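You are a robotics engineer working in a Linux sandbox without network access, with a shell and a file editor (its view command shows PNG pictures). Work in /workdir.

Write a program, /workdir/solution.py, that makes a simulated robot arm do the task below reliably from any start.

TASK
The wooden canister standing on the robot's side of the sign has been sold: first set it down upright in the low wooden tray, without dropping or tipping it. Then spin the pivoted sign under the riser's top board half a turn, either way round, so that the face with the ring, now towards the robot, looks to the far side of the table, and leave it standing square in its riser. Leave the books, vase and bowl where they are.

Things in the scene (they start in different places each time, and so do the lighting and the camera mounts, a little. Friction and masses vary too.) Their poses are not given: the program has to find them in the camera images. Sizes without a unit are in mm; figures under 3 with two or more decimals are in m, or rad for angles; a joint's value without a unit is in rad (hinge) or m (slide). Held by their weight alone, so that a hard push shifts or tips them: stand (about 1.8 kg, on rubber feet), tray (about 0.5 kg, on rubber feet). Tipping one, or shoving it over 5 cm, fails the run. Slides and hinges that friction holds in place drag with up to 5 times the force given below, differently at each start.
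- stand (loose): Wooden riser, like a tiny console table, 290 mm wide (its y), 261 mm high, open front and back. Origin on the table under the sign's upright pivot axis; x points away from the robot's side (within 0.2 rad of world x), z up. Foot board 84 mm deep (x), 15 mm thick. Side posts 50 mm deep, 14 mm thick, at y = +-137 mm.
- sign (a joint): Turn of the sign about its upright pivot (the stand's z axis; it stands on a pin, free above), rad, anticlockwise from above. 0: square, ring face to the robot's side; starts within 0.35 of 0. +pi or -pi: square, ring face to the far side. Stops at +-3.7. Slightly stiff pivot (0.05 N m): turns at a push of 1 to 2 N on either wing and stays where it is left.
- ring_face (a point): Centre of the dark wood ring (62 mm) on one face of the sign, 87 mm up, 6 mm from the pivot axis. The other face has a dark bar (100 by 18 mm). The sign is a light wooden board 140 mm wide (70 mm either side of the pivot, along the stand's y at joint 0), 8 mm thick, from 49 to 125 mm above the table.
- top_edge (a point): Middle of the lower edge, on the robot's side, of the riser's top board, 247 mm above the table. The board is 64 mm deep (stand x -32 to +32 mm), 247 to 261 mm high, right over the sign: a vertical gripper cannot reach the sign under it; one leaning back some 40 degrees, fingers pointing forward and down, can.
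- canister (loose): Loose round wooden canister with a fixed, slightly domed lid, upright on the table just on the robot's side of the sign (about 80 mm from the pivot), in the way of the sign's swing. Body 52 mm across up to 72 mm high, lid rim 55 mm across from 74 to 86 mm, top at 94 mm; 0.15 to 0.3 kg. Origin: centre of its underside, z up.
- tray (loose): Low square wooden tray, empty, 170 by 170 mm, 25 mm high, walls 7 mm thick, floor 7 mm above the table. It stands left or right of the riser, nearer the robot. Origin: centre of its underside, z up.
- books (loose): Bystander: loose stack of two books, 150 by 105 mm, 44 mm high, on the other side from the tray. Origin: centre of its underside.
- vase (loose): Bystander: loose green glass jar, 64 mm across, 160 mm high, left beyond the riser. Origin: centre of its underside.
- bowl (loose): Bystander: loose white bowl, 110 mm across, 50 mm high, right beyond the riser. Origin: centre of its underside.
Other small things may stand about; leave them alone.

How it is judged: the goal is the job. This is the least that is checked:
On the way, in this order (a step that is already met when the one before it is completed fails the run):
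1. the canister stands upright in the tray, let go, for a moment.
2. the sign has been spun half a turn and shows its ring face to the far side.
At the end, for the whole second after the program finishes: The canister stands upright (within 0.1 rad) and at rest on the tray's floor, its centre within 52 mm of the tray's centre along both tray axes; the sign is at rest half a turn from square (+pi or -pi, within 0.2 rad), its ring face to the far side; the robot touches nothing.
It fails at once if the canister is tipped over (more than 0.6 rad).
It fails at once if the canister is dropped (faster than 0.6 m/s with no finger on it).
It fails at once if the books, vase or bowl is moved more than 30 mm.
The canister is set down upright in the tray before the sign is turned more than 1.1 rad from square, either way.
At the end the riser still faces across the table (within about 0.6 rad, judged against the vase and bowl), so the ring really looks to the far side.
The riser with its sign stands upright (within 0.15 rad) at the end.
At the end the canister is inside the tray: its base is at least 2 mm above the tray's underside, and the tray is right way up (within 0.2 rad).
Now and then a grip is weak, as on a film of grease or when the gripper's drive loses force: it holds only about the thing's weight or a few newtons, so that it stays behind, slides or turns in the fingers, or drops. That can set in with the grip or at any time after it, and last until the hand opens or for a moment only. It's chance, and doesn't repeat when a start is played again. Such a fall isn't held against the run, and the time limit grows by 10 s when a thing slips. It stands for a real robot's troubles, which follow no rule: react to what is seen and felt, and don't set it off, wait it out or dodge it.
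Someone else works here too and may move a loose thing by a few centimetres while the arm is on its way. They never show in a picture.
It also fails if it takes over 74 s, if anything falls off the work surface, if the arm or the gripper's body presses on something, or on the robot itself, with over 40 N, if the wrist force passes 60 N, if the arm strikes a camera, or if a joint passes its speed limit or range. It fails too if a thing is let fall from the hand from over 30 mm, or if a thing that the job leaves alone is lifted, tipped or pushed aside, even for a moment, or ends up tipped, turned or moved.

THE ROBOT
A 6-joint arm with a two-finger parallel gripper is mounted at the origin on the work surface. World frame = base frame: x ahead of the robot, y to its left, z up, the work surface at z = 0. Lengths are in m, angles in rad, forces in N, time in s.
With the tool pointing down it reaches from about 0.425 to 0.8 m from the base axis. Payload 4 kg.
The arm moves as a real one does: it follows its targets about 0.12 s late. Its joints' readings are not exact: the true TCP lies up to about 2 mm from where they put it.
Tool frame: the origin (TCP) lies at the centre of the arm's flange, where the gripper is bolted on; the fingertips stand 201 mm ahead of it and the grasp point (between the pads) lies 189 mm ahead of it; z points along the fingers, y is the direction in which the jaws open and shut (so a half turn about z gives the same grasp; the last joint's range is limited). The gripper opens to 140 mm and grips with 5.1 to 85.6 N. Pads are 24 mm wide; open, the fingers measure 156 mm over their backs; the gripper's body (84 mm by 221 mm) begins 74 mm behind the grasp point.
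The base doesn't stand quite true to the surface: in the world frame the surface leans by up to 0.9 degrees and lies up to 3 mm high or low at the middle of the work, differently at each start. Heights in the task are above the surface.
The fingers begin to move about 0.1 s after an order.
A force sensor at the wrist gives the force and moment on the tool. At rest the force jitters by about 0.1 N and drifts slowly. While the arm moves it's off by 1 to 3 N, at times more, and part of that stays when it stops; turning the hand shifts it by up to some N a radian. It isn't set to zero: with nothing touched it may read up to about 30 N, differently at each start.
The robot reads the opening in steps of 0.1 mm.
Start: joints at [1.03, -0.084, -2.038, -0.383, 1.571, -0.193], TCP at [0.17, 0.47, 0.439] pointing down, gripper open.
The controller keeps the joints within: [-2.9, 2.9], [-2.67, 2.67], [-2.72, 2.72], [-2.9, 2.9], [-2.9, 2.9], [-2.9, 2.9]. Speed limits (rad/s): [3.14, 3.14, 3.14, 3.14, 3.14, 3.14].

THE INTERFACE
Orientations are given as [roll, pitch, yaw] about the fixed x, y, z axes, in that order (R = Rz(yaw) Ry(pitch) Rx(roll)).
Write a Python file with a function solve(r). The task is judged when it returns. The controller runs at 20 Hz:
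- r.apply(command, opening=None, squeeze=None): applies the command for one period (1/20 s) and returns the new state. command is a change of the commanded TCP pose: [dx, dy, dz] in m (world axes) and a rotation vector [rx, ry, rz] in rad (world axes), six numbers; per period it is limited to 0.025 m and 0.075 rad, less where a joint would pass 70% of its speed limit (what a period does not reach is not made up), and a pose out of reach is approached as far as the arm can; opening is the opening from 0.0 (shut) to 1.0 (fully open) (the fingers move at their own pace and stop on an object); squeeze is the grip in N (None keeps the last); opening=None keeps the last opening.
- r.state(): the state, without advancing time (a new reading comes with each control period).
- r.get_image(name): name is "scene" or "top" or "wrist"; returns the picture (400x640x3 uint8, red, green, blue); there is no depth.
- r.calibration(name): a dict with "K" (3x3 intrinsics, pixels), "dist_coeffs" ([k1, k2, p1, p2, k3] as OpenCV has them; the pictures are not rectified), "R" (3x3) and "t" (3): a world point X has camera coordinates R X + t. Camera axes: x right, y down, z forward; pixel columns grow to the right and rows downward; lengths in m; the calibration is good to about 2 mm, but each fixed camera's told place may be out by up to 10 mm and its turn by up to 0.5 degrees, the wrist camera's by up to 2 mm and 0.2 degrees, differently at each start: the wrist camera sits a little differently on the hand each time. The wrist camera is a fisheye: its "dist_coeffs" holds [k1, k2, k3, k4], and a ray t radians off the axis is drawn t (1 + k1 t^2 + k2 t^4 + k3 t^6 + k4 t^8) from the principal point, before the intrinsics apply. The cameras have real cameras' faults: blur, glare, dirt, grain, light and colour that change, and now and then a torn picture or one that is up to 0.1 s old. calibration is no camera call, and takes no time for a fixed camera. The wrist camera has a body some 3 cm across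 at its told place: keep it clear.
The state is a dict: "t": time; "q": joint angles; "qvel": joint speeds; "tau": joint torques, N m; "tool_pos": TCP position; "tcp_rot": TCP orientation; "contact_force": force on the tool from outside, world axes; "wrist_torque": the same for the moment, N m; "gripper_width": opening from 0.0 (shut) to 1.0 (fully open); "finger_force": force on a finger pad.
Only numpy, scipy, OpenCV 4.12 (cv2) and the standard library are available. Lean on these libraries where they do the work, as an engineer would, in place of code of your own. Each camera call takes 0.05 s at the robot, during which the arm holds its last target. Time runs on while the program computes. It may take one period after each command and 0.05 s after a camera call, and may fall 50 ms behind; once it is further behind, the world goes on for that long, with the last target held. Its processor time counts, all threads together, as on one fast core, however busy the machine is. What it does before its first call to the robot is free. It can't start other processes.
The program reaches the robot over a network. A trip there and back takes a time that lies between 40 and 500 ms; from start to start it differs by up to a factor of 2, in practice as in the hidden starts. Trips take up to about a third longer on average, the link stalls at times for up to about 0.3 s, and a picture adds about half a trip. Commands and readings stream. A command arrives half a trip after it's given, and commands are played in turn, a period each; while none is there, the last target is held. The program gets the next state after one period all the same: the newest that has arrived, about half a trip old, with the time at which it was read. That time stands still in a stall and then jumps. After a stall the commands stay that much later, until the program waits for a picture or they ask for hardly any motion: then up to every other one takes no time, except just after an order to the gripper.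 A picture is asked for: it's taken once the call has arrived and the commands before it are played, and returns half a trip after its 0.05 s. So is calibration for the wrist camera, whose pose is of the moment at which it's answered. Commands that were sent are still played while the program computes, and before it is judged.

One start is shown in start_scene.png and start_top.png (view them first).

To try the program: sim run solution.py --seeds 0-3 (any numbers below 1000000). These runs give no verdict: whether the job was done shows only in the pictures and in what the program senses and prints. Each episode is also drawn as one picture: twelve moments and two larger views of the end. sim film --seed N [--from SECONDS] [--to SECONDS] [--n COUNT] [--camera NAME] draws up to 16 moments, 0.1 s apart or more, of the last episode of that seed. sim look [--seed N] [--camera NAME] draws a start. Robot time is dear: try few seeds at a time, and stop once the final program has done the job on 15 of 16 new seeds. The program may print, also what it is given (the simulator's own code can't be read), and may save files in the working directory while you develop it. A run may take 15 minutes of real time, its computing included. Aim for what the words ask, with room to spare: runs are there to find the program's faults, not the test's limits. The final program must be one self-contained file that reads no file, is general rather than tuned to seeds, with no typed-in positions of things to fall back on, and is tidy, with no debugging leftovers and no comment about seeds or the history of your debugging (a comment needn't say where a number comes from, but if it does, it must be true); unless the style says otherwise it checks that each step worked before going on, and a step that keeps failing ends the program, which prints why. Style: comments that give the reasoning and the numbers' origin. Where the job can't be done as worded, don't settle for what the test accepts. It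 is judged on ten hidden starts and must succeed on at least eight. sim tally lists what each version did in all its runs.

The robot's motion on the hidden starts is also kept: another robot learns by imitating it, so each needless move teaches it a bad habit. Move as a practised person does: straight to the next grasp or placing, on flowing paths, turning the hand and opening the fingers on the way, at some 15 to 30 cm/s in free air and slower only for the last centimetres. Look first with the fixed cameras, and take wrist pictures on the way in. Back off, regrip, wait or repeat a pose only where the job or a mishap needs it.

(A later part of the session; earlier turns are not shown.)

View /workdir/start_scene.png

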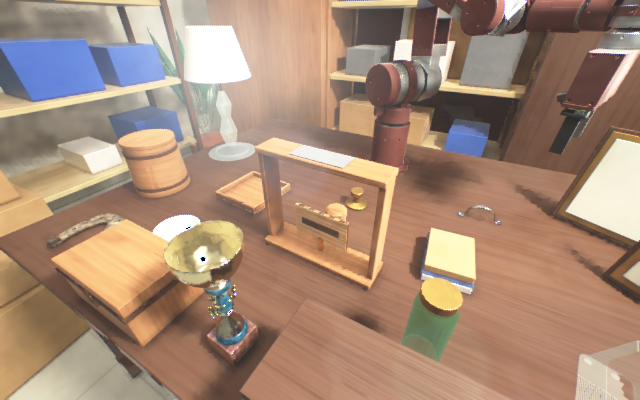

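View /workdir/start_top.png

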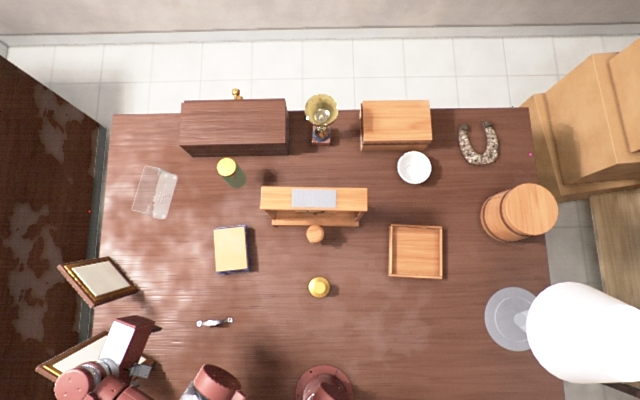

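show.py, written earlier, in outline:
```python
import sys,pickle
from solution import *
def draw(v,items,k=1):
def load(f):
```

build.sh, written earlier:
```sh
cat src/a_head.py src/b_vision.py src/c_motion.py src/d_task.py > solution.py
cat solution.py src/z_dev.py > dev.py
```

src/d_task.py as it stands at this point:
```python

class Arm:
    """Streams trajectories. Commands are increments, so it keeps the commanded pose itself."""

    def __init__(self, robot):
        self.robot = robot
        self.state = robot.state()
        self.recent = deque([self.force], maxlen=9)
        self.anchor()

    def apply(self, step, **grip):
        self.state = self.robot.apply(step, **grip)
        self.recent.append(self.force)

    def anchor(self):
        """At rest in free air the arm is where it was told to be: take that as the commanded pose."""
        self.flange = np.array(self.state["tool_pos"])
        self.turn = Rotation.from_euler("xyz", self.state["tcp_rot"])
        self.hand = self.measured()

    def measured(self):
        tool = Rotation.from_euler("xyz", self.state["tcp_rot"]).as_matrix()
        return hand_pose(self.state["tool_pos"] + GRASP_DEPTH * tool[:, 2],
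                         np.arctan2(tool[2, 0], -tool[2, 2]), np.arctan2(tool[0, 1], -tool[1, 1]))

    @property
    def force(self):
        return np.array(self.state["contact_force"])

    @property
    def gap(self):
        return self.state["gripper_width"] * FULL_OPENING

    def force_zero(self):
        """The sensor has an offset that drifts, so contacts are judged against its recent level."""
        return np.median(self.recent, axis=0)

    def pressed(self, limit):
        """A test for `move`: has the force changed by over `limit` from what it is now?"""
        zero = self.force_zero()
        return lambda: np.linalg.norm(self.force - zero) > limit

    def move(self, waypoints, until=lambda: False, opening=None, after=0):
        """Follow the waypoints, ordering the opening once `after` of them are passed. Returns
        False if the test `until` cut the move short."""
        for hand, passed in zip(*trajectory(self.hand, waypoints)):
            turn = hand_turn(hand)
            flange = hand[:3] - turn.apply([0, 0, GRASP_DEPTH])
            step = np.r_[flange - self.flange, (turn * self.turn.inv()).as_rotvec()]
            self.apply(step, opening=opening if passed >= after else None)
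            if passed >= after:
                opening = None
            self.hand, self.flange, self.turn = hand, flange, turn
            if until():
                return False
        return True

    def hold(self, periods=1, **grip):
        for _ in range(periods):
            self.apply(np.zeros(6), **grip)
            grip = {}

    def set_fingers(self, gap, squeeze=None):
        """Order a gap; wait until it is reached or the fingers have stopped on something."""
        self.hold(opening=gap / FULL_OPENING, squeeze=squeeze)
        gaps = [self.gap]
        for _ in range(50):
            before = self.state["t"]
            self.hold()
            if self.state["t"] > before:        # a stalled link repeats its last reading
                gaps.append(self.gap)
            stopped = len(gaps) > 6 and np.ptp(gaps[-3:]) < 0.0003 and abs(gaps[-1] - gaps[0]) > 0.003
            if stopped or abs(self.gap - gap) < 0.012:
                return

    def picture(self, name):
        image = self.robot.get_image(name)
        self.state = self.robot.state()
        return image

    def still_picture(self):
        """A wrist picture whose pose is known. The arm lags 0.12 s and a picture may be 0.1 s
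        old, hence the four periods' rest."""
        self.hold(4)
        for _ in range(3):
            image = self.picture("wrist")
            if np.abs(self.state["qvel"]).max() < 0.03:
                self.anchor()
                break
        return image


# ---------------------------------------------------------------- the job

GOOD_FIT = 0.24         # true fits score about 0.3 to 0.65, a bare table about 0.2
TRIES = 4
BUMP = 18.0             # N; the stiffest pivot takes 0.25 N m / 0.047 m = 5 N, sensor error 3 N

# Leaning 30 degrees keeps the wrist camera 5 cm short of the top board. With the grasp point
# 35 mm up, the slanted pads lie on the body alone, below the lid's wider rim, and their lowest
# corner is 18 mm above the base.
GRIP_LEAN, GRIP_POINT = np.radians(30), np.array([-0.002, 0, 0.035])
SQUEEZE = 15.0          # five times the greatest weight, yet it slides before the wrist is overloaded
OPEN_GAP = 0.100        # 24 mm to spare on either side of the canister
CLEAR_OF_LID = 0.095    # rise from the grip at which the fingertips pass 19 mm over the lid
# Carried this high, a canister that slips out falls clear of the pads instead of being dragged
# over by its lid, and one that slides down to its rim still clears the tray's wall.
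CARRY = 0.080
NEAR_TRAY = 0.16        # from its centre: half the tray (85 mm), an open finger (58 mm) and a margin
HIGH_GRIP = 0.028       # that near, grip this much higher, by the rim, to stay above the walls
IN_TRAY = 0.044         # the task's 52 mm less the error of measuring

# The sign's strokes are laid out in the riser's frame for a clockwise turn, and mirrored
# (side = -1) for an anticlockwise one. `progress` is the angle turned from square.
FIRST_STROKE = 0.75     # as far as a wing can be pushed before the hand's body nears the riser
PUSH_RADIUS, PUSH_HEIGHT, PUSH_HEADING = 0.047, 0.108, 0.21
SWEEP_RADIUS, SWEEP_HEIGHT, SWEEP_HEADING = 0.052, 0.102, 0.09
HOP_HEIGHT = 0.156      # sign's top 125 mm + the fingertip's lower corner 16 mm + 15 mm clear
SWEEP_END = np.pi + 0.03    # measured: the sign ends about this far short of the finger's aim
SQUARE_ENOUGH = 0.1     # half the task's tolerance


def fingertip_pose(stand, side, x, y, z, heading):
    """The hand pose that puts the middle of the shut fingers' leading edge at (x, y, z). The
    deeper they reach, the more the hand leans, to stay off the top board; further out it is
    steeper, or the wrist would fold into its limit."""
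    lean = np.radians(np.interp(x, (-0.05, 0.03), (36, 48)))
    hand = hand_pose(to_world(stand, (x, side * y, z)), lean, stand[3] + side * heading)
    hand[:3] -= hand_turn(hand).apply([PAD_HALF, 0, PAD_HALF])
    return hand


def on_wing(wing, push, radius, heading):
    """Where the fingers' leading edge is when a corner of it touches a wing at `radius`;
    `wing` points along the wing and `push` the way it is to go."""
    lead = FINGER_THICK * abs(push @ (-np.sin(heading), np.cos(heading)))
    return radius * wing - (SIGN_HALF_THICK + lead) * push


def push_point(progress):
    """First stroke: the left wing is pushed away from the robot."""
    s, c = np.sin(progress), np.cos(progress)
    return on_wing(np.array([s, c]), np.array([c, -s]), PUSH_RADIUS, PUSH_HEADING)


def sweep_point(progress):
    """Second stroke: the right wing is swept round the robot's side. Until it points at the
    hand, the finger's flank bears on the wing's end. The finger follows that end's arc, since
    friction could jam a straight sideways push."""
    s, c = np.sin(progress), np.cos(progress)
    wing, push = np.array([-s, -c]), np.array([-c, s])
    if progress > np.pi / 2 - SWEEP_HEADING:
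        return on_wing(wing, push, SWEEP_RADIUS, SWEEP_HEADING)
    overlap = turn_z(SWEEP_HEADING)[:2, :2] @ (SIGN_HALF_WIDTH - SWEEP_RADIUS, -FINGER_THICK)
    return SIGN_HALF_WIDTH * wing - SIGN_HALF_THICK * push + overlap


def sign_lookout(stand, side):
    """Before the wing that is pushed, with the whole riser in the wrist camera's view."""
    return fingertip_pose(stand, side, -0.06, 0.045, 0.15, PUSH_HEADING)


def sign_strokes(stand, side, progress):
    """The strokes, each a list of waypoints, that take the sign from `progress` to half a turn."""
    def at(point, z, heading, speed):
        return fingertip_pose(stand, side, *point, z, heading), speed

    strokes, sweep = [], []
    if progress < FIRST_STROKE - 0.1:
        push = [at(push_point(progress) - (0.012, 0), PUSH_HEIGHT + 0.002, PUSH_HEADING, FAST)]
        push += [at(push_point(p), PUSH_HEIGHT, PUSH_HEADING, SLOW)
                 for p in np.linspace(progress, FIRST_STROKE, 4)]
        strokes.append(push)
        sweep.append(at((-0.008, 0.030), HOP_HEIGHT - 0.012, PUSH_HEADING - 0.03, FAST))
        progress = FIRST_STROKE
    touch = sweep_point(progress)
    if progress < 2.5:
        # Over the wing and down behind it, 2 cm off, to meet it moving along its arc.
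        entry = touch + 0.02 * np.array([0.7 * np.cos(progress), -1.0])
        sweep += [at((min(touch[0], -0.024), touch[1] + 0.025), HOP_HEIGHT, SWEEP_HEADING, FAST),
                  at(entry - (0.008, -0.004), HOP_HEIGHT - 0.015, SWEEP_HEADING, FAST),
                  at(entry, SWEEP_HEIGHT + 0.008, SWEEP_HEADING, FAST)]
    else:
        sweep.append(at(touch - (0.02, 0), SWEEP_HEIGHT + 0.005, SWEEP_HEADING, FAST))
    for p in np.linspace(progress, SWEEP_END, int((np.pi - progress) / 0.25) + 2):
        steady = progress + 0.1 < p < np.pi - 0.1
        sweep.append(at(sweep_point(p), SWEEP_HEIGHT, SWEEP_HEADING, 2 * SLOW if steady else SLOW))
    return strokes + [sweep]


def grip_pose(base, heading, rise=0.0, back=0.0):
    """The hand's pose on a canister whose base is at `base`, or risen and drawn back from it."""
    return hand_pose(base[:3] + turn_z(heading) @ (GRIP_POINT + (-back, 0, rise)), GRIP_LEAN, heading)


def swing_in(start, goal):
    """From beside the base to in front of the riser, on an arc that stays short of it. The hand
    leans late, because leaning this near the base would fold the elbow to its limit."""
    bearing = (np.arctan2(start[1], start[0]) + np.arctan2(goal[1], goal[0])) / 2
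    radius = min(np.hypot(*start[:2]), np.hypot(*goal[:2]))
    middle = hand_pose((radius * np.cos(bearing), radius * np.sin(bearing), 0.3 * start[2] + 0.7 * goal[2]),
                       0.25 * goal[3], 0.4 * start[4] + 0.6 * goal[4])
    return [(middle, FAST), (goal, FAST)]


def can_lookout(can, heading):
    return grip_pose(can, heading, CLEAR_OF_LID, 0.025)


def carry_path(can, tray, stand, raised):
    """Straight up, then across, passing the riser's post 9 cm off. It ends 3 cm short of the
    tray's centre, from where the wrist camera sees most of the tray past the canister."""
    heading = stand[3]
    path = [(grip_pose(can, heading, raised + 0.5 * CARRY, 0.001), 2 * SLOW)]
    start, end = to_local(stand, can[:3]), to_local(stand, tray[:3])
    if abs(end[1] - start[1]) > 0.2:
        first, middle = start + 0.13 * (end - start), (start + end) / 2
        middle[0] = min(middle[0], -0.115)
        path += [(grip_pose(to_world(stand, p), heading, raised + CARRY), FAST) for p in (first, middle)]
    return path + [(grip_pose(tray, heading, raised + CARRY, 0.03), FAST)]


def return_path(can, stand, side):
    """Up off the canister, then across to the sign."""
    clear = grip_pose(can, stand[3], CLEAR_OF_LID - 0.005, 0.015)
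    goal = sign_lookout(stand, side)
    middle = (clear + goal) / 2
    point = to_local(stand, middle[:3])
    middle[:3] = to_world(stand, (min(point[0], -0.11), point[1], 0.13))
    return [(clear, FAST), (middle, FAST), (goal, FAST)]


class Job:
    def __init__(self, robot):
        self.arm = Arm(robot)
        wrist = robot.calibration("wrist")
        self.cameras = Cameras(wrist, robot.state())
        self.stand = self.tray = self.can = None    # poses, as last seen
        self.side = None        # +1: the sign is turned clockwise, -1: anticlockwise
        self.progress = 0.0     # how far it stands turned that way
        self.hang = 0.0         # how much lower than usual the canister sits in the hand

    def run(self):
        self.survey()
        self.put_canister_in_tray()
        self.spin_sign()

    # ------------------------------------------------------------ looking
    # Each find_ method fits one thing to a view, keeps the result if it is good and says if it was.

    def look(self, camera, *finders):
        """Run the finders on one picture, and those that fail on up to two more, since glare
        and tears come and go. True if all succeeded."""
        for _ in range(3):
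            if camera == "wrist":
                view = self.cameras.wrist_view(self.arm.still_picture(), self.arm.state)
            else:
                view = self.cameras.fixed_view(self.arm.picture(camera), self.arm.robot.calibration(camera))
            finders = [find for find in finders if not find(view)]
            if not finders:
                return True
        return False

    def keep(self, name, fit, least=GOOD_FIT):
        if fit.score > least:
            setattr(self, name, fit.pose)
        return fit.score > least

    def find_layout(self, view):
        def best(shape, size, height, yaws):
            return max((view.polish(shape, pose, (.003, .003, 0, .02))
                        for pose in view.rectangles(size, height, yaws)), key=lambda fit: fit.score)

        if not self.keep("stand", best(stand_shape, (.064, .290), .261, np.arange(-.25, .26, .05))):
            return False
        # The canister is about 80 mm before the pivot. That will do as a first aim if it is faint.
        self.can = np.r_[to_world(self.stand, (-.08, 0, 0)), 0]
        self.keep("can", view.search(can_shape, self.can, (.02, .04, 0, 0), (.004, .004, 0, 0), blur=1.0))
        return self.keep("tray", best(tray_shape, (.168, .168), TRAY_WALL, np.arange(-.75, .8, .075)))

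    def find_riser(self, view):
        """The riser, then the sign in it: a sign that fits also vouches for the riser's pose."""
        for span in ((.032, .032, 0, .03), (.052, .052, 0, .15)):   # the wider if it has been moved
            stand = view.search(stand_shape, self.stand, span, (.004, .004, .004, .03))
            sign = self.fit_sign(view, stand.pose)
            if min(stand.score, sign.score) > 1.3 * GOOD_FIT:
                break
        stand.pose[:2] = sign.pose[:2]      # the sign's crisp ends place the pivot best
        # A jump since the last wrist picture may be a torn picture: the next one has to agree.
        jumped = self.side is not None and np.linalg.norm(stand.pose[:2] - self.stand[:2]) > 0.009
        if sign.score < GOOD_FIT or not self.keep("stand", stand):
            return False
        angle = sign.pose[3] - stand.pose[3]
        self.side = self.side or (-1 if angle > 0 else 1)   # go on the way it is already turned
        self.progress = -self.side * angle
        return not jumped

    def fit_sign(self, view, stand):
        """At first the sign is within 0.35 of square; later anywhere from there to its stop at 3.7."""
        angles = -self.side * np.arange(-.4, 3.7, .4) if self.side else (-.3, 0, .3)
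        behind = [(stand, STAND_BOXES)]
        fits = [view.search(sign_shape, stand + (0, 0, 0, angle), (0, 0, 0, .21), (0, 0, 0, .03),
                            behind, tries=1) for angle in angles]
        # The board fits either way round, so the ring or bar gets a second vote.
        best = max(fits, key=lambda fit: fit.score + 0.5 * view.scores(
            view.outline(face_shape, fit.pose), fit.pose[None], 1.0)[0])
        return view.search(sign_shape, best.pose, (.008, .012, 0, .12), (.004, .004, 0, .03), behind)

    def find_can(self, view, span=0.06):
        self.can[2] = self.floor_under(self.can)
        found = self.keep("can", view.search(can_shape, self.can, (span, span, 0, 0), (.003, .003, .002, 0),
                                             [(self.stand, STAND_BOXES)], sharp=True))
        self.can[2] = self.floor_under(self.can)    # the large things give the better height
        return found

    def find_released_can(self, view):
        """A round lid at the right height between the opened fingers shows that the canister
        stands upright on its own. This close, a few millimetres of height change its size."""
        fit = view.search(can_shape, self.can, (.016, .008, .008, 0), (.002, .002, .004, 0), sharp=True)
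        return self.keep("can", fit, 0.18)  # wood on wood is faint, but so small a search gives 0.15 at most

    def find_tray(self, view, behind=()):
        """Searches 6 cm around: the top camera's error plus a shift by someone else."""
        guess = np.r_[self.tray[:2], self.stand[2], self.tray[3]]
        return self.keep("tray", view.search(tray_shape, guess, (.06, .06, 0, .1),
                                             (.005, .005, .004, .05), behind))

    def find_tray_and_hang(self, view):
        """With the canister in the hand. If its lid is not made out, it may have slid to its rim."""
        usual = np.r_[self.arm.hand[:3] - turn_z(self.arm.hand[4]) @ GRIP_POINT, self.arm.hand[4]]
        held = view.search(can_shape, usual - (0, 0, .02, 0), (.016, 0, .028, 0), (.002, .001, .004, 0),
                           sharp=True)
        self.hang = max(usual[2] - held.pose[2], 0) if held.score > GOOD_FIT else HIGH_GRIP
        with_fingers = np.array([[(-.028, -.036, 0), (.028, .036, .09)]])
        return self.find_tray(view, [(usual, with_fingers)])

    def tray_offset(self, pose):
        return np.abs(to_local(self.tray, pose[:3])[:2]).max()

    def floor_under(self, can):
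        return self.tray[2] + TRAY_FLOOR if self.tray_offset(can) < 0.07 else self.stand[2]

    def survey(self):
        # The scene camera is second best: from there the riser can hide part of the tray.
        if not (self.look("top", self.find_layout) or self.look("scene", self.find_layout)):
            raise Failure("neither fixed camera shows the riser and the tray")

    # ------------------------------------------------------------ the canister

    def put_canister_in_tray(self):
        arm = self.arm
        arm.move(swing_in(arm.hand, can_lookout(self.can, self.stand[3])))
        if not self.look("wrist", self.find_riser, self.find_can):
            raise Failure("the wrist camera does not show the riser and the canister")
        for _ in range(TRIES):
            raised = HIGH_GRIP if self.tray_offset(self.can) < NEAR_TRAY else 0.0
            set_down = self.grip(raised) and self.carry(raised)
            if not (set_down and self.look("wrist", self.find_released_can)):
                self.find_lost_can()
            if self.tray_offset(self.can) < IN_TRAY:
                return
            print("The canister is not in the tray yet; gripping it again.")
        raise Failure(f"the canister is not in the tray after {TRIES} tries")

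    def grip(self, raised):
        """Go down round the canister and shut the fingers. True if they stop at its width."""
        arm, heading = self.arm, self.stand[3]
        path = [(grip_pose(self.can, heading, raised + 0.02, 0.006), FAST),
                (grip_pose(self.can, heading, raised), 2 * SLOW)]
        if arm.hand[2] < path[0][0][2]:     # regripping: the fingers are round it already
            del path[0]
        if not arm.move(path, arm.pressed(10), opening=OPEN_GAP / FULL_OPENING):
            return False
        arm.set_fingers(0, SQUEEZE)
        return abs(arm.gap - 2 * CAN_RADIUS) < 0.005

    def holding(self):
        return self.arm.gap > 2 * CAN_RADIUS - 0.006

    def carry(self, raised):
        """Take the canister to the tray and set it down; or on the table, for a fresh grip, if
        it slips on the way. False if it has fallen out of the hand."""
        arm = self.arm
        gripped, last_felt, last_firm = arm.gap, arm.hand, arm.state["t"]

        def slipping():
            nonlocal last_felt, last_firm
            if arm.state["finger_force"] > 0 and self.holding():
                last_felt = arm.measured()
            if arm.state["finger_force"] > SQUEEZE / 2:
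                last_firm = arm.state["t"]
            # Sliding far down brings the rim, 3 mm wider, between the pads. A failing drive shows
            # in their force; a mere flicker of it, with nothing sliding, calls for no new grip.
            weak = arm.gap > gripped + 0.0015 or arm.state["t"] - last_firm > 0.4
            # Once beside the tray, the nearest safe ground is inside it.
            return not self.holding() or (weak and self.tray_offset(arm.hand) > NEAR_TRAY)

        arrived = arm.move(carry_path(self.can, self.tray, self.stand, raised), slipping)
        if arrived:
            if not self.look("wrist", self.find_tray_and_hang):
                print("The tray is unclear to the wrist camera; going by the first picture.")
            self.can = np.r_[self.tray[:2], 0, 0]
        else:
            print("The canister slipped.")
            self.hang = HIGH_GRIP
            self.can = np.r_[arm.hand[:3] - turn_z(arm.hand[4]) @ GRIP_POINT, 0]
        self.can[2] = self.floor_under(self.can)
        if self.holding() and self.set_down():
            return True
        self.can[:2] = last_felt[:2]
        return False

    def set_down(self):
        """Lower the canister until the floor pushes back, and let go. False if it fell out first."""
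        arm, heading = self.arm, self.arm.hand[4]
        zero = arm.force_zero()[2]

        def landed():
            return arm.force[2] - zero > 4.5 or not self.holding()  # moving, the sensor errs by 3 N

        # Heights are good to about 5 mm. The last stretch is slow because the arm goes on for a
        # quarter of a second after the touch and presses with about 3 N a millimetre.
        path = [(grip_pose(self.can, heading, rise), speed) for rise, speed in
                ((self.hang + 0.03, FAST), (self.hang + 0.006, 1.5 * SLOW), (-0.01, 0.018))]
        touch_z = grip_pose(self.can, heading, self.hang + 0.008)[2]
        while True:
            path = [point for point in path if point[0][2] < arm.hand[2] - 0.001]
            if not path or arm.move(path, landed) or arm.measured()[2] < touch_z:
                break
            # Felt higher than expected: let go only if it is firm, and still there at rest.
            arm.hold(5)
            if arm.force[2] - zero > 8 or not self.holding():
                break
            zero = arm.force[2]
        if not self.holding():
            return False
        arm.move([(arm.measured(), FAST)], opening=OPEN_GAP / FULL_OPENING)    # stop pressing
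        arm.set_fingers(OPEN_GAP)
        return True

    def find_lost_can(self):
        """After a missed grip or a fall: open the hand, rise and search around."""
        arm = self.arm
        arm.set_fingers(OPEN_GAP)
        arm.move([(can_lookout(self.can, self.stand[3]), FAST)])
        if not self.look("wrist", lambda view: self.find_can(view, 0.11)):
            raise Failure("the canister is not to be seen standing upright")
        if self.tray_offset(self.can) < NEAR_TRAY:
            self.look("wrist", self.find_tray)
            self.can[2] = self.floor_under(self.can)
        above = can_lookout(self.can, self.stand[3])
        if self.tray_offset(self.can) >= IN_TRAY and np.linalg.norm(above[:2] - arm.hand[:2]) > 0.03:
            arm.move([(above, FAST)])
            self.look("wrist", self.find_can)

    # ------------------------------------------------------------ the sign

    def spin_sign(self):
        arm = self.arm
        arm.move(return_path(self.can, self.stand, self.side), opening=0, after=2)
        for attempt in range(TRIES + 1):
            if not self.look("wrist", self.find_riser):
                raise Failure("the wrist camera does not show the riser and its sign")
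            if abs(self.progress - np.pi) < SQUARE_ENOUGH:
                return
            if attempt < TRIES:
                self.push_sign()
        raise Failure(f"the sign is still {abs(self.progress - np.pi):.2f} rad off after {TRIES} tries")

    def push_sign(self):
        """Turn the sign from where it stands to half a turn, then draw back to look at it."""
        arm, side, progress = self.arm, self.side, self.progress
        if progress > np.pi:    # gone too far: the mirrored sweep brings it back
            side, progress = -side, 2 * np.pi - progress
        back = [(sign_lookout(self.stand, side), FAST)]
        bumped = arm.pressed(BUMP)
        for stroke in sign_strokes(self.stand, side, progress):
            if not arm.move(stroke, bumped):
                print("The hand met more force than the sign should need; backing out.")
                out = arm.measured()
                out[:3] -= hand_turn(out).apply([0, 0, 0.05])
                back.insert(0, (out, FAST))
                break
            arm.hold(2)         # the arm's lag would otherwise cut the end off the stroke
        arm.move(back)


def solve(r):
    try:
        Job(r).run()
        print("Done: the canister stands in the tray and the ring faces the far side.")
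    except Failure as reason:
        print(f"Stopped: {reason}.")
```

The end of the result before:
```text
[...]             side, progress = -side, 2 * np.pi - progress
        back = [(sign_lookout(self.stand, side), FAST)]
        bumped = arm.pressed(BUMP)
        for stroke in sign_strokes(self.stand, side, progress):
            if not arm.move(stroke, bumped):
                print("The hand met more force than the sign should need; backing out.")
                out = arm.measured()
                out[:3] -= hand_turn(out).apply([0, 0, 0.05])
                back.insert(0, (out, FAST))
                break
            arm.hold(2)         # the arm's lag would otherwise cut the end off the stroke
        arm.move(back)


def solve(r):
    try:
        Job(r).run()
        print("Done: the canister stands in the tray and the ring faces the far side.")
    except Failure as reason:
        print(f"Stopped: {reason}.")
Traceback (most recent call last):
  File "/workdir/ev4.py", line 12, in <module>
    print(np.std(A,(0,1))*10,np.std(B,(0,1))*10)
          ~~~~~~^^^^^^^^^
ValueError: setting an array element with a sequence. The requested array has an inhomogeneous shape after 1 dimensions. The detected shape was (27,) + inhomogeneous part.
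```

```bash
cd /workdir; python3 -c "
from show import *
import glob
np.set_printoptions(suppress=True,precision=4)
d=load('logs2/18439_20040.pkl');j=Job.__new__(Job);j.side=None;j.find_layout(d['V'][0]);out=[]
for i in (1,4,5):
  v=d['V'][i];j.find_riser(v);g=j.fit_sign(v,j.stand);print(j.stand,j.progress,g)
  out.append(np.hstack([draw(v,it,4)[750:1350,1150:1950] for it in ([],[(sign_shape,g.pose)])]))
cv2.imwrite('m.png',np.vstack(out[1:])[...,::-1])
for f in sorted(glob.glob('logs*/*.pkl')):
  d=pickle.load(open(f,'rb'));t=[d['pics'][i][2]['t'] for i,n,p,s in d['fits'] if 'sign' in n][1]
  F=np.array([s['contact_force'] for c,o,s in d['log'] if s['t']>t]);print(round(np.linalg.norm(F-F[0],axis=1).max(),1),end=' ')
"
```

View /workdir/m.png

```text
[ 0.5754 -0.0004  0.0005 -0.1763] 0.28125 Fit(pose=array([ 0.5754, -0.0004,  0.0005, -0.4563]), score=np.float64(0.4956182539463043))
[ 0.5734 -0.0004  0.003  -0.1688] 0.3025 Fit(pose=array([ 0.5734, -0.0004,  0.003 , -0.4725]), score=np.float64(0.41562390327453613))
[ 0.5749 -0.0014  0.0015 -0.1913] 3.0500000000000003 Fit(pose=array([ 0.5749, -0.0014,  0.0015, -3.2412]), score=np.float64(0.41533708572387695))
6.4 7.5 8.2 7.0 6.8 6.3 6.0 4.9 6.9 10.9 3.9 7.4 8.0 7.5 7.5 6.6 5.0 4.4 8.7 7.1 9.6 6.4 8.9 3.4 8.2 5.9 10.5
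```

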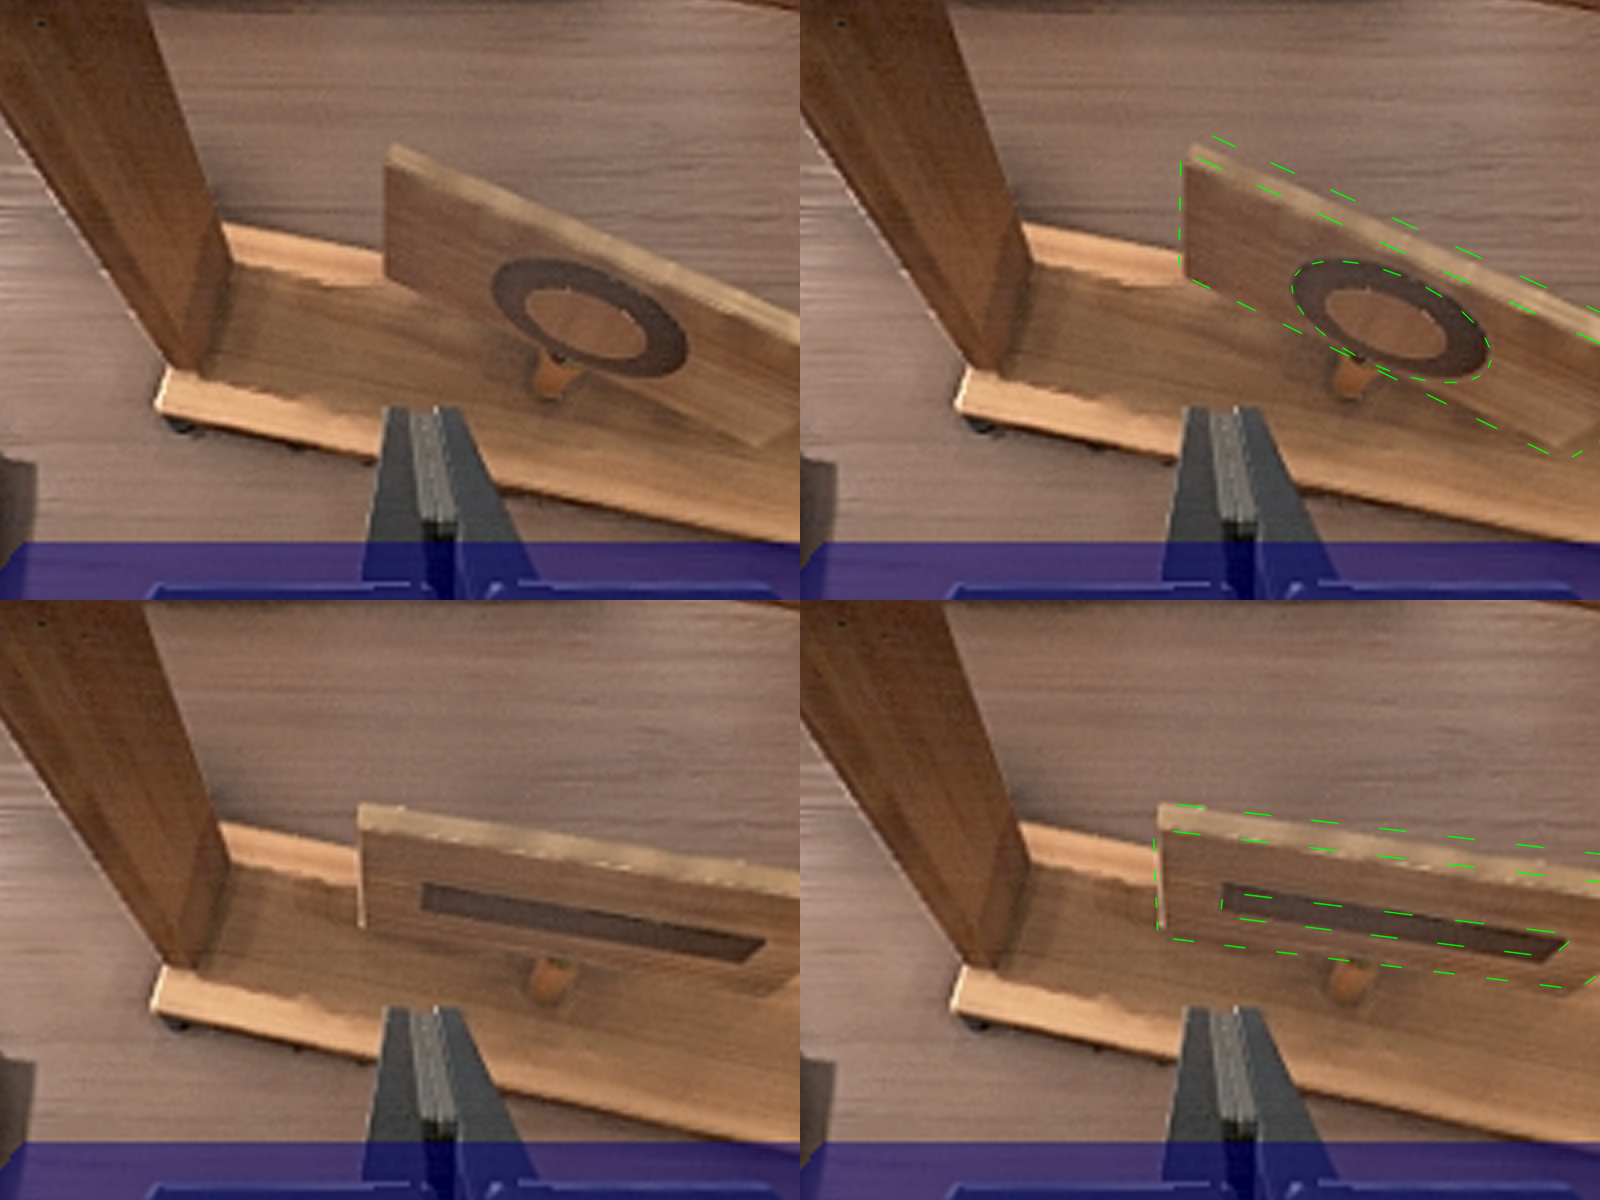

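```bash
cd /workdir; cat > ev5.py <<'E'
from show import *
import glob
np.set_printoptions(precision=1,suppress=True,linewidth=220)
R=[];seen=set()
for f in sorted(glob.glob('logs*/*.pkl')):
    d=load(f);I=[i for i,n,p,s in d['fits'] if 'sign' in n]
    if len(I)!=3 or f[-15:-10] in seen: continue
    seen.add(f[-15:-10])
    j=Job.__new__(Job);j.side=None;j.find_layout(d['V'][0]);r=[]
    for i in I:
        v=d['V'][i];j.find_riser(v);g=j.fit_sign(v,j.stand);B=[(j.stand,STAND_BOXES)]
        r.append([np.r_[x.pose[:3]*1e3,(x.pose[3]-j.stand[3])*100,x.score*100] for x in (g,v.search(sign_shape,g.pose,(.008,.012,0,.12),(.004,.004,.004,.03),B),v.search(sign_shape,g.pose,(.008,.012,0,.12),(.004,.004,.004,.03),B,sharp=True),v.search(sign_shape,g.pose,(.008,.008,.004,.09),(.004,.004,.004,.03),B,sharp=True))])
    r=np.array(r);R.append(r)
    t=d['pics'][I[1]][2]['t'];L=[s for c,o,s in d['log'] if s['t']>t];F=np.array([s['contact_force'] for s in L]);F-=F[0];n=np.linalg.norm(F,axis=1);k=n.argmax();ff=np.array([s['finger_force'] for s in L])
    print(f[-15:-4],'end',np.abs(r[2,:,3])-314.2,'z',r[1,:,2],'peak %.1f at %.1f'%(n[k],L[k]['t']-t),F[k],'ff mid %.1f max %.1f'%(np.median(ff[ff>0]),ff.max()))
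R=np.array(R)
print('std xyz',(R[...,:3]-R[...,:3].mean(1,keepdims=True)).std((0,1))*10,'angle',np.abs(R[:,0,:,3]-R[:,1,:,3]).mean(0)*10,'min score',R[...,4].min((0,1)),'mean',(R[:,1,:,:3]-R[:,1,:1,:3]).mean(0))
E
OMP_NUM_THREADS=1 python3 ev5.py
```

```text
06945_19628 end [-4.3 -4.3 -4.3 -4.3] z [-3.  -3.  -8.5 -4. ] peak 6.4 at 3.6 [-3.3  5.2 -1.4] ff mid 0.9 max 2.3
07170_19629 end [0.9 0.9 0.9 0.9] z [-1.  -1.  -2.5 -2.5] peak 7.5 at 3.4 [-3.8 -6.4  1.1] ff mid 2.0 max 3.2
12737_19583 end [-9.4 -9.8 -9.1 -9.4] z [ 1.5  1.5 -1.5 -1.5] peak 8.2 at 3.6 [-2.8  7.6 -0.7] ff mid 1.8 max 2.9
15606_19644 end [-3.9 -3.9 -3.9 -3.9] z [2.5 2.5 1.5 1.5] peak 7.0 at 3.6 [-4.8 -4.6  2. ] ff mid 0.6 max 2.5
30191_19646 end [-2.1 -2.1 -2.1 -2.1] z [-1.5 -3.5 -4.5 -4.5] peak 6.8 at 3.5 [-3.7 -5.7 -0.2] ff mid 1.0 max 2.3
33737_19646 end [-1.3 -0.9 -0.9 -0.9] z [-1.5 -1.5 -2.  -2. ] peak 6.3 at 3.5 [-4.1 -4.4 -1.6] ff mid 1.4 max 2.2
34950_19630 end [-0.6 -0.6 -0.2 -0.2] z [ 1.  -2.5 -3.  -3. ] peak 6.0 at 3.4 [-3.9 -3.9  2.4] ff mid 0.8 max 2.3
40400_19581 end [-3.4 -3.4 -3.4 -3.4] z [-1.5 -2.  -2.  -2. ] peak 4.9 at 3.3 [-3.6  3.3 -0.8] ff mid 0.5 max 1.6
45966_19645 end [-5.4 -5.4 -5.4 -5.4] z [ 0.5 -0.5 -3.  -3. ] peak 6.9 at 3.6 [-3.7  5.6 -1.7] ff mid 1.2 max 1.9
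62693_19628 end [-3.6 -3.6 -3.6 -3.6] z [-3.5 -4.  -4.5 -4.5] peak 10.9 at 3.3 [-7.4 -5.3  5.9] ff mid 0.7 max 3.7
00957_20663 end [5.8 5.8 5.4 5.4] z [-3.  -6.5 -6.  -6. ] peak 3.9 at 3.7 [-0.4  3.5 -1.6] ff mid 0.5 max 1.1
01121_20039 end [-0.2 -0.2  0.2  0.2] z [ 1.   1.  -3.  -1.5] peak 7.4 at 3.5 [-5.8 -4.6  0.6] ff mid 0.7 max 2.5
03969_20661 end [-0.2 -0.2 -0.2 -0.2] z [ 2. -1. -1. -1.] peak 8.0 at 3.6 [-5.5 -5.6 -1.2] ff mid 1.9 max 3.1
10720_20671 end [-1.3 -0.9 -0.9 -0.9] z [ 1.5 -0.5 -3.5 -3.5] peak 7.5 at 3.7 [-5.2  5.4 -0.4] ff mid 1.4 max 2.5
10922_20061 end [1.3 1.3 2.1 2.1] z [-1. -3. -6. -6.] peak 5.0 at 3.3 [-0.4 -4.6 -2.1] ff mid 0.7 max 1.3
14701_20061 end [-0.2 -0.2  0.2  0.2] z [-2. -2. -5. -5.] peak 4.4 at 3.4 [-0.4  4.  -1.8] ff mid 0.9 max 1.6
18439_20040 end [-9.2 -4.3 -4.7 -4.3] z [ 3.  -8.5 -9.  -9. ] peak 8.7 at 3.7 [-6.7 -5.5 -0.1] ff mid 1.2 max 2.9
19249_20040 end [0.6 0.6 0.9 0.9] z [ 0. -2. -5. -3.] peak 7.1 at 3.7 [-5.5 -3.9  2.1] ff mid 1.4 max 2.8
19648_20684 end [3.2 3.2 3.2 3.2] z [-3. -3. -5. -5.] peak 9.6 at 3.6 [-5.2  7.4  3.2] ff mid 1.6 max 3.4
20637_20040 end [-2.4 -2.4 -2.4 -2.4] z [-1.5 -2.  -5.5 -7. ] peak 8.9 at 3.6 [-3.3  8.2 -1.3] ff mid 2.1 max 3.0
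21877_20667 end [3.2 3.6 3.6 3.6] z [-0.5 -3.  -4.  -4. ] peak 3.4 at 3.9 [ 1.2 -3.2  0.4] ff mid 0.6 max 1.4
std xyz [[ 7.8  4.7 11.5]
 [ 6.6  5.8 11.9]
 [ 9.5  5.4 14. ]
 [ 8.   5.8 15.2]] angle [7.9 7.4 7.7 7.7] min score [41.5 49.1 31.9 37.2] mean [[ 0.   0.   0. ]
 [ 0.8 -0.3 -1.6]
 [ 1.2 -0.4 -3.5]
 [ 1.1 -0.3 -3.2]]
```

```bash
cd /workdir; cat > sw.py <<'E'
from show import *
np.set_printoptions(precision=1,suppress=True,linewidth=220)
for f in sys.argv[1:]:
    d=pickle.load(open(f,'rb'));I=[i for i,n,p,s in d['fits'] if 'sign' in n];st=[p for i,n,p,s in d['fits'] if 'stand' in n][-2]
    t=d['pics'][I[-2]][2]['t'];L=[s for c,o,s in d['log'] if s['t']>t];f0=L[0]['contact_force'];side=None;print(f)
    for s in L:
        e=to_local(st,s['tool_pos']+Rotation.from_euler('xyz',s['tcp_rot']).apply([.012,0,.201]))*1e3
        side=side or np.sign(e[1]);m=np.array([1,side,1])
        if 2.8<s['t']-t<4.1: print('%.2f'%(s['t']-t),e*m,(s['contact_force']-f0)@turn_z(st[3])*m,'%.1f'%s['finger_force'])
print([sweep_point(p)*1e3 for p in (.75,1,1.25,1.48,1.7)])
E
python3 sw.py logs/62693* logs2/19648* logs2/03969*
```

```text
logs/62693_19628.pkl
2.82 [-17.1 -78.8 110.5] [ 0.4  0.9 -1.2] 0.0
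2.84 [-17.4 -78.  109.3] [-0.1 -0.1 -0.2] 0.0
2.91 [-18.5 -74.8 107.3] [-0.9  0.5  0.3] 0.0
2.96 [-19.3 -72.2 106.6] [-0.4  0.6  0.8] 0.0
3.01 [-20.5 -69.5 105.8] [-0.2  0.1  0.8] 0.0
3.06 [-21.9 -66.7 105. ] [-0.1  0.2  1.1] 0.0
3.10 [-23.3 -64.7 104.3] [-0.8 -1.3  2.6] 1.0
3.16 [-25.4 -62.9 103.8] [-1.8 -3.9  4.3] 1.9
3.21 [-27.9 -60.6 103.7] [-4.2 -6.8  5.8] 3.0
3.26 [-31.2 -57.3 103.6] [-5.1 -7.   6.5] 3.7
3.32 [-35.6 -52.3 103.4] [-6.3 -6.5  5.9] 3.5
3.37 [-39.2 -46.2 102.8] [-3.6 -1.6  2.6] 1.8
3.41 [-41.9 -41.  102.6] [-3.2 -1.3  2.5] 1.4
3.46 [-44.6 -35.5 102.5] [-3.4 -1.7  1.6] 1.2
3.50 [-46.4 -30.6 102.5] [-1.8 -1.3  1. ] 1.0
3.57 [-48.8 -22.4 102.5] [ 0.9 -0.6  0.4] 0.6
3.62 [-50.1 -16.4 102.7] [ 0.8 -1.6 -0.1] 0.5
3.67 [-51.2 -10.6 102.7] [ 1.2 -0.2  0.6] 0.7
3.71 [-52.2  -5.9 102.6] [-0.4 -0.5  0.6] 0.7
3.76 [-52.7   0.1 102.4] [-0.3 -2.  -0.2] 0.7
3.81 [-52.6   6.  102.2] [ 0.3 -2.  -0.1] 0.7
3.85 [-51.8  10.9 102.1] [ 0.8 -1.8  0.6] 0.7
3.91 [-49.9  17.6 102.3] [ 0.5 -0.5  0.3] 0.7
3.96 [-47.5  23.2 102.8] [ 0.8 -1.2  1. ] 0.7
4.01 [-44.4  28.4 103.1] [ 0.6 -1.5 -0.1] 0.7
4.06 [-40.8  33.1 103.1] [-0.8 -1.6  0.1] 0.6
logs2/19648_20684.pkl
2.80 [-22.  -76.4 141.2] [ 0.1 -0.6  1.4] 0.0
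2.85 [-20.4 -78.1 136.1] [ 1.  -0.4  0.6] 0.0
2.89 [-18.9 -79.  130.1] [ 0.  -0.9  1.6] 0.0
2.93 [-17.7 -79.6 123.4] [ 1.5 -0.6 -0.4] 0.0
3.00 [-16.7 -79.7 114.9] [ 0.1 -0.1 -1. ] 0.0
3.04 [-16.7 -79.1 111.5] [ 0.6 -0.5 -0.8] 0.0
3.08 [-17.1 -78.2 109.4] [ 0.7 -1.   0. ] 0.0
3.15 [-18.  -75.  107.6] [-0.2  0.6  0.1] 0.0
3.18 [-18.5 -73.2 107.1] [-0.5  0.3  0.5] 0.0
3.23 [-19.5 -70.9 106.5] [-0.5  0.4 -0.5] 0.0
3.29 [-21.4 -67.3 105.1] [0.4 1.5 0.9] 0.0
3.33 [-22.9 -65.  104.1] [ 0.4  1.7 -0.1] 0.0
3.39 [-24.8 -62.4 103.7] [ 2.3 -1.2 -0. ] 1.0
3.44 [-26.9 -60.5 103.6] [ 1.1 -4.3  1.1] 1.6
3.50 [-30.7 -56.8 103.4] [-3.1 -5.6  2.3] 3.0
3.53 [-32.5 -54.9 103.3] [-3.7 -5.9  3.5] 3.2
3.60 [-38.  -48.2 103.1] [-4.3 -7.9  3.3] 3.3
3.62 [-39.2 -46.6 103.1] [-4.7 -7.7  3.2] 3.4
3.68 [-43.3 -39.6 103. ] [-6.1 -6.8  2.6] 3.4
3.73 [-45.8 -33.7 102.9] [-4.9 -6.5  2.2] 2.4
3.79 [-48.  -26.4 102.9] [-3.5 -4.7  1.8] 1.7
3.85 [-49.8 -19.5 102.9] [-0.4 -3.5 -0.6] 1.4
3.90 [-50.9 -13.6 102.9] [ 2.  -2.5 -1.4] 1.3
3.95 [-51.6  -8.1 103.1] [ 3.1 -3.5 -1.2] 1.6
3.99 [-51.9  -3.6 103.2] [ 1.8 -2.9 -1.1] 1.6
4.05 [-52.    3.4 103.1] [ 0.9 -2.6  1.6] 1.6
logs2/03969_20661.pkl
2.82 [-17.4 -80.  122.2] [ 0.7 -1.3 -0.2] 0.0
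2.87 [-17.1 -80.3 116.6] [ 0.6 -0.6 -3.1] 0.0
2.94 [-16.4 -79.6 112.3] [ 0.8 -0.8  0.1] 0.0
2.99 [-16.7 -78.6 110. ] [ 1.1 -0.8 -0.1] 0.0
3.05 [-17.6 -75.8 108.1] [1.8 0.2 0.8] 0.0
3.09 [-18.3 -73.6 107.3] [1.8 0.2 0.1] 0.0
3.14 [-19.3 -71.  106.6] [ 0.9 -0.3  0.6] 0.0
3.19 [-20.7 -68.2 105.7] [0.7 0.2 0.9] 0.0
3.24 [-22.5 -65.4 104.4] [ 0.3  0.2 -0.5] 0.0
3.30 [-24.5 -62.5 103.8] [-0.1  0.2 -0.5] 0.0
3.34 [-26.1 -60.8 103.5] [ 2.1 -3.5 -0.1] 1.3
3.40 [-29.3 -58.  103.3] [ 0.2 -5.2  1.1] 1.9
3.45 [-33.  -54.1 103.2] [-1.4 -6.3  1.7] 2.8
3.49 [-36.1 -50.5 103.1] [-2.8 -6.   1.6] 3.0
3.54 [-39.7 -45.8 103. ] [-4.2 -6.1  0.7] 3.1
3.59 [-42.8 -40.6 102.8] [-4.6 -6.4 -1.2] 2.8
3.64 [-45.3 -34.7 102.8] [-2.3 -5.3 -1.6] 2.4
3.70 [-47.7 -27.8 102.7] [-1.9 -4.5 -0.8] 2.0
3.74 [-49.1 -22.8 102.7] [-2.6 -4.8 -1.1] 1.8
3.78 [-50.3 -17.7 102.6] [-2.4 -3.8 -1.7] 1.6
3.84 [-51.5 -10.7 102.6] [ 1.9 -3.5 -2.5] 1.4
3.89 [-52.2  -5.3 102.7] [ 1.9 -4.8 -1.4] 1.8
3.95 [-52.1   1.5 102.8] [ 2.2 -5.  -0.9] 1.8
3.99 [-51.6   6.5 102.8] [ 1.1 -4.4 -0.8] 1.8
4.02 [-51.1   9.5 102.9] [ 1.8 -5.1 -1.8] 1.8
4.08 [-49.2  16.3 103.1] [ 0.2 -5.8 -1.1] 1.8
[array([-26.1, -60.3]), array([-38.1, -47.5]), array([-46.5, -32.2]), array([-50.7, -16.7]), array([-53.1,  -5. ])]
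```

```bash
cd /workdir; python3 - <<'E'
def rep(a,b):
    global s
    assert s.count(a)==1,(s.count(a),a); s=s.replace(a,b)
s=open('src/d_task.py').read()
rep("= 0.052, 0.102, 0.09","= 0.056, 0.102, 0.09")
a=s.index('    """Second stroke');b=s.index("def sign_lookout")
s=s[:a]+'''    """Second stroke: the right wing is swept round the robot's side. Until it points at the
    hand, the finger's flank bears on the wing's end. A straight sideways push could jam there,
    so the finger follows the end's arc and draws back 15 mm a radian faster than it: friction
    then pulls the wing round instead of shoving the riser."""
    s, c = np.sin(progress), np.cos(progress)
    wing, push = np.array([-s, -c]), np.array([-c, s])
    to_go = np.pi / 2 - SWEEP_HEADING - progress
    if to_go < 0:
        return on_wing(wing, push, SWEEP_RADIUS, SWEEP_HEADING)
    overlap = SIGN_HALF_WIDTH - SWEEP_RADIUS + 0.015 * to_go
    return (SIGN_HALF_WIDTH * wing - SIGN_HALF_THICK * push
            + turn_z(SWEEP_HEADING)[:2, :2] @ (overlap, -FINGER_THICK))


'''+s[b:]
rep("at(entry - (0.008, -0.004), HOP","at(entry - (0.013, -0.004), HOP")
rep("at(entry, SWEEP_HEIGHT + 0.008,","at(entry, SWEEP_HEIGHT + 0.004,")
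rep("(.008, .012, 0, .12), (.004, .004, 0, .03), behind)","(.008, .012, 0, .12), (.004, .004, .004, .03), behind)")
rep("stand.pose[:2] = sign.pose[:2]      # the sign's crisp ends place the pivot best","stand.pose[:3] = sign.pose[:3]      # the sign's crisp edges place the pivot best")
rep('''        # The canister is about 80 mm before the pivot. That will do as a first aim if it is faint.
        self.can = np.r_[to_world(self.stand, (-.08, 0, 0)), 0]
        self.keep("can", view.search(can_shape, self.can, (.02, .04, 0, 0), (.004, .004, 0, 0), blur=1.0))
''','''        # The canister is sought where the task has it, about 80 mm before the pivot. Even a
        # faint fit will do here, as it only aims the wrist camera.
        before = np.r_[to_world(self.stand, (-.08, 0, 0)), 0]
        self.can = view.search(can_shape, before, (.02, .04, 0, 0), (.004, .004, 0, 0), blur=1.0).pose
''')
rep("# five times the greatest weight, yet it slides before the wrist is overloaded","# five times the heaviest canister's weight")
rep('''        return self.keep("can", fit, 0.18)  # wood on wood is faint, but so small a search gives 0.15 at most
''','''        # Wood on wood is faint, but with no lid there so small a search scores only about 0.12.
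        return self.keep("can", fit, 0.18)
''')
rep('''            # Once beside the tray, the nearest safe ground is inside it.
            return not self.holding() or (weak and self.tray_offset(arm.hand) > NEAR_TRAY)
''','''            # Once beside the tray, which may have been moved 4 cm, the only safe ground is in it.
            return not self.holding() or (weak and self.tray_offset(arm.hand) > NEAR_TRAY + 0.04)
''')
rep("(-0.01, 0.018)","(-0.01, 0.015)")
rep("BUMP = 18.0             # N; the stiffest pivot takes 0.25 N m / 0.047 m = 5 N, sensor error 3 N","BUMP = 18.0             # N; twice what the stiffest pivot (0.25 N m / 47 mm) and sensor error give")
open('src/d_task.py','w').write(s)
E
sh build.sh; OMP_NUM_THREADS=1 python3 plan.py; sim run dev.py --seeds 2,21,22 | grep -v -e printed -e drawn | sed 's/(forces smoothed.*limit)//'; python3 sw.py $(ls -t logs2/* | head -3) | awk 'NR%2==1'
```

```text
body thin cam finger q3 q4 j4z qv T shift
in [  3.424  19.5    53.802  31.847  -2.66   -2.351   0.232  -1.588  -2.85  -25.1  ]
pick [57.627 73.081 56.29  28.301 -2.659 -2.598  0.137 -1.364 -0.8   -0.   ]
carry [38.009 52.403 49.918 28.906 -2.659 -2.596  0.138 -1.105 -2.5   -0.   ]
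down [ 16.792  25.615 101.036  92.322  -2.641  -2.378   0.146  -0.582  -0.95   -0.   ]
back [ 16.855  25.745  64.902  23.21   -2.659  -2.562   0.148  -1.55   -2.65  -13.037]
s0 [12.927 24.343 14.676 67.831 -2.655 -2.609  0.11  -1.342 -1.3   -0.   ]
s1 [ 6.231 24.813 15.706 41.127 -2.586 -2.683  0.112 -1.113 -3.25  -0.   ]
out [ 20.468  34.99   29.744  66.04   -2.657  -2.643   0.131  -1.318  -0.75  -13.037]
0 (0, 0, 0) [0.752 3.172] 0.104 7.3
0 (0.004, 0.004, 0) [0.756 3.248] 0.112 7.3
0 (-0.004, 0.004, 0) [0.62  3.096] 0.096 10.9
0 (-0.004, -0.004, 0) [0.748 3.084] 0.1 7.4
0 (0.004, -0.004, 0) [0.884 3.268] 0.112 4.7
0.35 (0, 0, 0) [0.754 3.174] 0.104 7.3
0.7 (0, 0, 0) [3.172] 0.104 45.0
1.2 (0, 0, 0) [3.172] 0.104 55.3
1.7 (0, 0, 0) [3.172] 0.1 60.5
2.1 (0, 0, 0) [3.172] 0.096 60.5
2.45 (0, 0, 0) [3.174] 0.096 60.4
2.55 (0, 0, 0) [3.174] 0.092 60.4
2.9 (0, 0, 0) [3.172] 0.06 60.5
0.003446062000000083
seed 2: ran (19.32 s, 0.58 s of it while the program computed)
  peaks : {'wrist_N': 15.17, 'joint_speed': 0.44}; upsets: ['tray was moved 19 mm at 6.5 s']
    hang 0.0 Done: the canister stands in the tray and the ring faces the far side.
    0stand:0.46 0tray:0.56 1sign:0.58 1stand:0.43 1can:0.37 2tray:0.63 3can:0.49 4sign:0.56 4stand:0.44 5sign:0.60 5stand:0.44
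    sign -3.192 can in tray [ 0.7 -4.5  7. ] stand shift [ 0.5  0.   2.  15. ]
    gap/ff min [51.6 15. ] max [51.6 15. ] /workdir/logs2/62693_20864.pkl
seed 21: ran (20.3 s, 0.58 s of it while the program computed)
  peaks : {'wrist_N': 12.67, 'joint_speed': 0.38}
    hang 0.0 Done: the canister stands in the tray and the ring faces the far side.
    0stand:0.51 0tray:0.59 1sign:0.57 1stand:0.45 1can:0.48 2tray:0.65 3can:0.42 4sign:0.56 4stand:0.48 5sign:0.61 5stand:0.47
    sign -3.185 can in tray [ 3.  -2.6  6.5] stand shift [ 1.  -0.5 -0.5 -0. ]
    gap/ff min [51.5 15. ] max [51.5 15. ] /workdir/logs2/03969_20864.pkl
seed 22: ran (20.4 s, 0.57 s of it while the program computed)
  peaks : {'wrist_N': 14.26, 'joint_speed': 0.43}
    hang 2.0 Done: the canister stands in the tray and the ring faces the far side.
    0stand:0.46 0tray:0.49 1sign:0.66 1stand:0.45 1can:0.49 2tray:0.58 3can:0.32 4sign:0.61 4stand:0.49 5sign:0.67 5stand:0.48
    sign 3.196 can in tray [2.4 1.7 9. ] stand shift [ 0.  -0.5  1.5  7.5]
    gap/ff min [51.4 15. ] max [51.4 15. ] /workdir/logs2/19648_20865.pkl
3 run
logs2/19648_20865.pkl
2.88 [-13.5 -78.6 123.9] [ 0.5 -0.4 -0.1] 0.0
2.99 [-10.3 -78.9 110.3] [ 0.2 -0.  -0.8] 0.0
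3.07 [-10.3 -77.4 106.4] [ 0.5 -1.5 -0.4] 0.0
3.18 [-11.9 -71.5 105.5] [-0.7  0.3  1.2] 0.0
3.28 [-15. -66. 104.] [0.4 1.  0.3] 0.0
3.38 [-18.3 -61.4 103.8] [ 2.3 -1.8  0.2] 1.1
3.49 [-25.1 -55.1 103.3] [-0.  -2.5  0.4] 1.3
3.59 [-33.7 -47.2 103.1] [ 2.5 -3.3 -0.4] 1.0
3.68 [-40.2 -40.1 103.5] [ 1.8 -2.5 -0.7] 1.0
3.79 [-47.9 -28.7 103.8] [ 1.4 -3.8  1.5] 1.1
3.89 [-52.8 -17.9 103.4] [ 2.1 -2.8  0.6] 1.2
3.98 [-55.2  -7.8 103.2] [ 1.5 -3.1 -0.7] 1.6
4.09 [-55.8   4.7 102.9] [ 1.6 -3.2  2.1] 1.5
2.83 [-12.6 -79.3 119.4] [1.1 0.5 0.3] 0.0
2.93 [-10.4 -79.2 108.6] [ 0.6 -0.2 -1.5] 0.0
3.03 [-10.9 -75.9 105.4] [-0.2 -0.6 -0.7] 0.0
3.14 [-13.  -69.7 104.6] [ 0.6 -0.4 -0.2] 0.0
3.24 [-16.1 -64.1 104. ] [ 0.1  0.6 -0.1] 0.0
3.33 [-19.7 -59.4 103.2] [ 1.8 -0.6 -0.8] 0.0
3.43 [-26.7 -54.1 102.7] [ 2.7 -2.9 -0.8] 1.1
3.53 [-35.3 -46.2 102.9] [ 1.7 -3.2 -1. ] 1.1
3.64 [-43.4 -36.2 103.4] [ 2.  -2.7 -0.6] 1.2
3.71 [-47.7 -29.4 103.6] [ 2.5 -2.3  0. ] 1.2
3.82 [-53.3 -16.7 102.9] [ 1.1 -3.9  0.8] 1.3
3.93 [-56.1  -4.7 102.4] [ 1.9 -4.8 -1.2] 1.7
4.03 [-56.    7.3 102.1] [ 2.  -3.5  0.7] 1.7
logs2/62693_20864.pkl
2.89 [-10.2 -78.6 107.5] [-0.6 -0.8 -0.5] 0.0
2.99 [-11.3 -73.9 105.6] [-1.7  0.9  0.2] 0.0
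3.09 [-13.7 -68.3 104.6] [ 0.2  1.4 -0.2] 0.0
3.18 [-16.7 -63.3 103.4] [-0.6  0.1  0.7] 0.0
3.28 [-21.1 -58.  103.2] [ 0.3 -0.5  0.6] 0.4
3.38 [-28.9 -51.4 103. ] [-0.2 -0.9  0.6] 0.4
3.48 [-37.2 -43.4 103.3] [ 0.5 -1.2  0.3] 0.4
3.59 [-45.  -33.2 103.7] [ 0.5 -0.5  1.5] 0.4
3.68 [-50.5 -23.8 103. ] [-0.2 -0.5  1.5] 0.5
3.78 [-54.1 -13.6 102.9] [ 0.4 -0.6  0.6] 0.5
3.88 [-56.1  -1.3 102.9] [ 0.2 -2.6 -0.1] 0.7
3.98 [-55.6  10.5 102.5] [-0.7 -0.2  1. ] 0.7
4.09 [-51.9  22.6 102.3] [ 0.  -2.3 -0.4] 0.7
```

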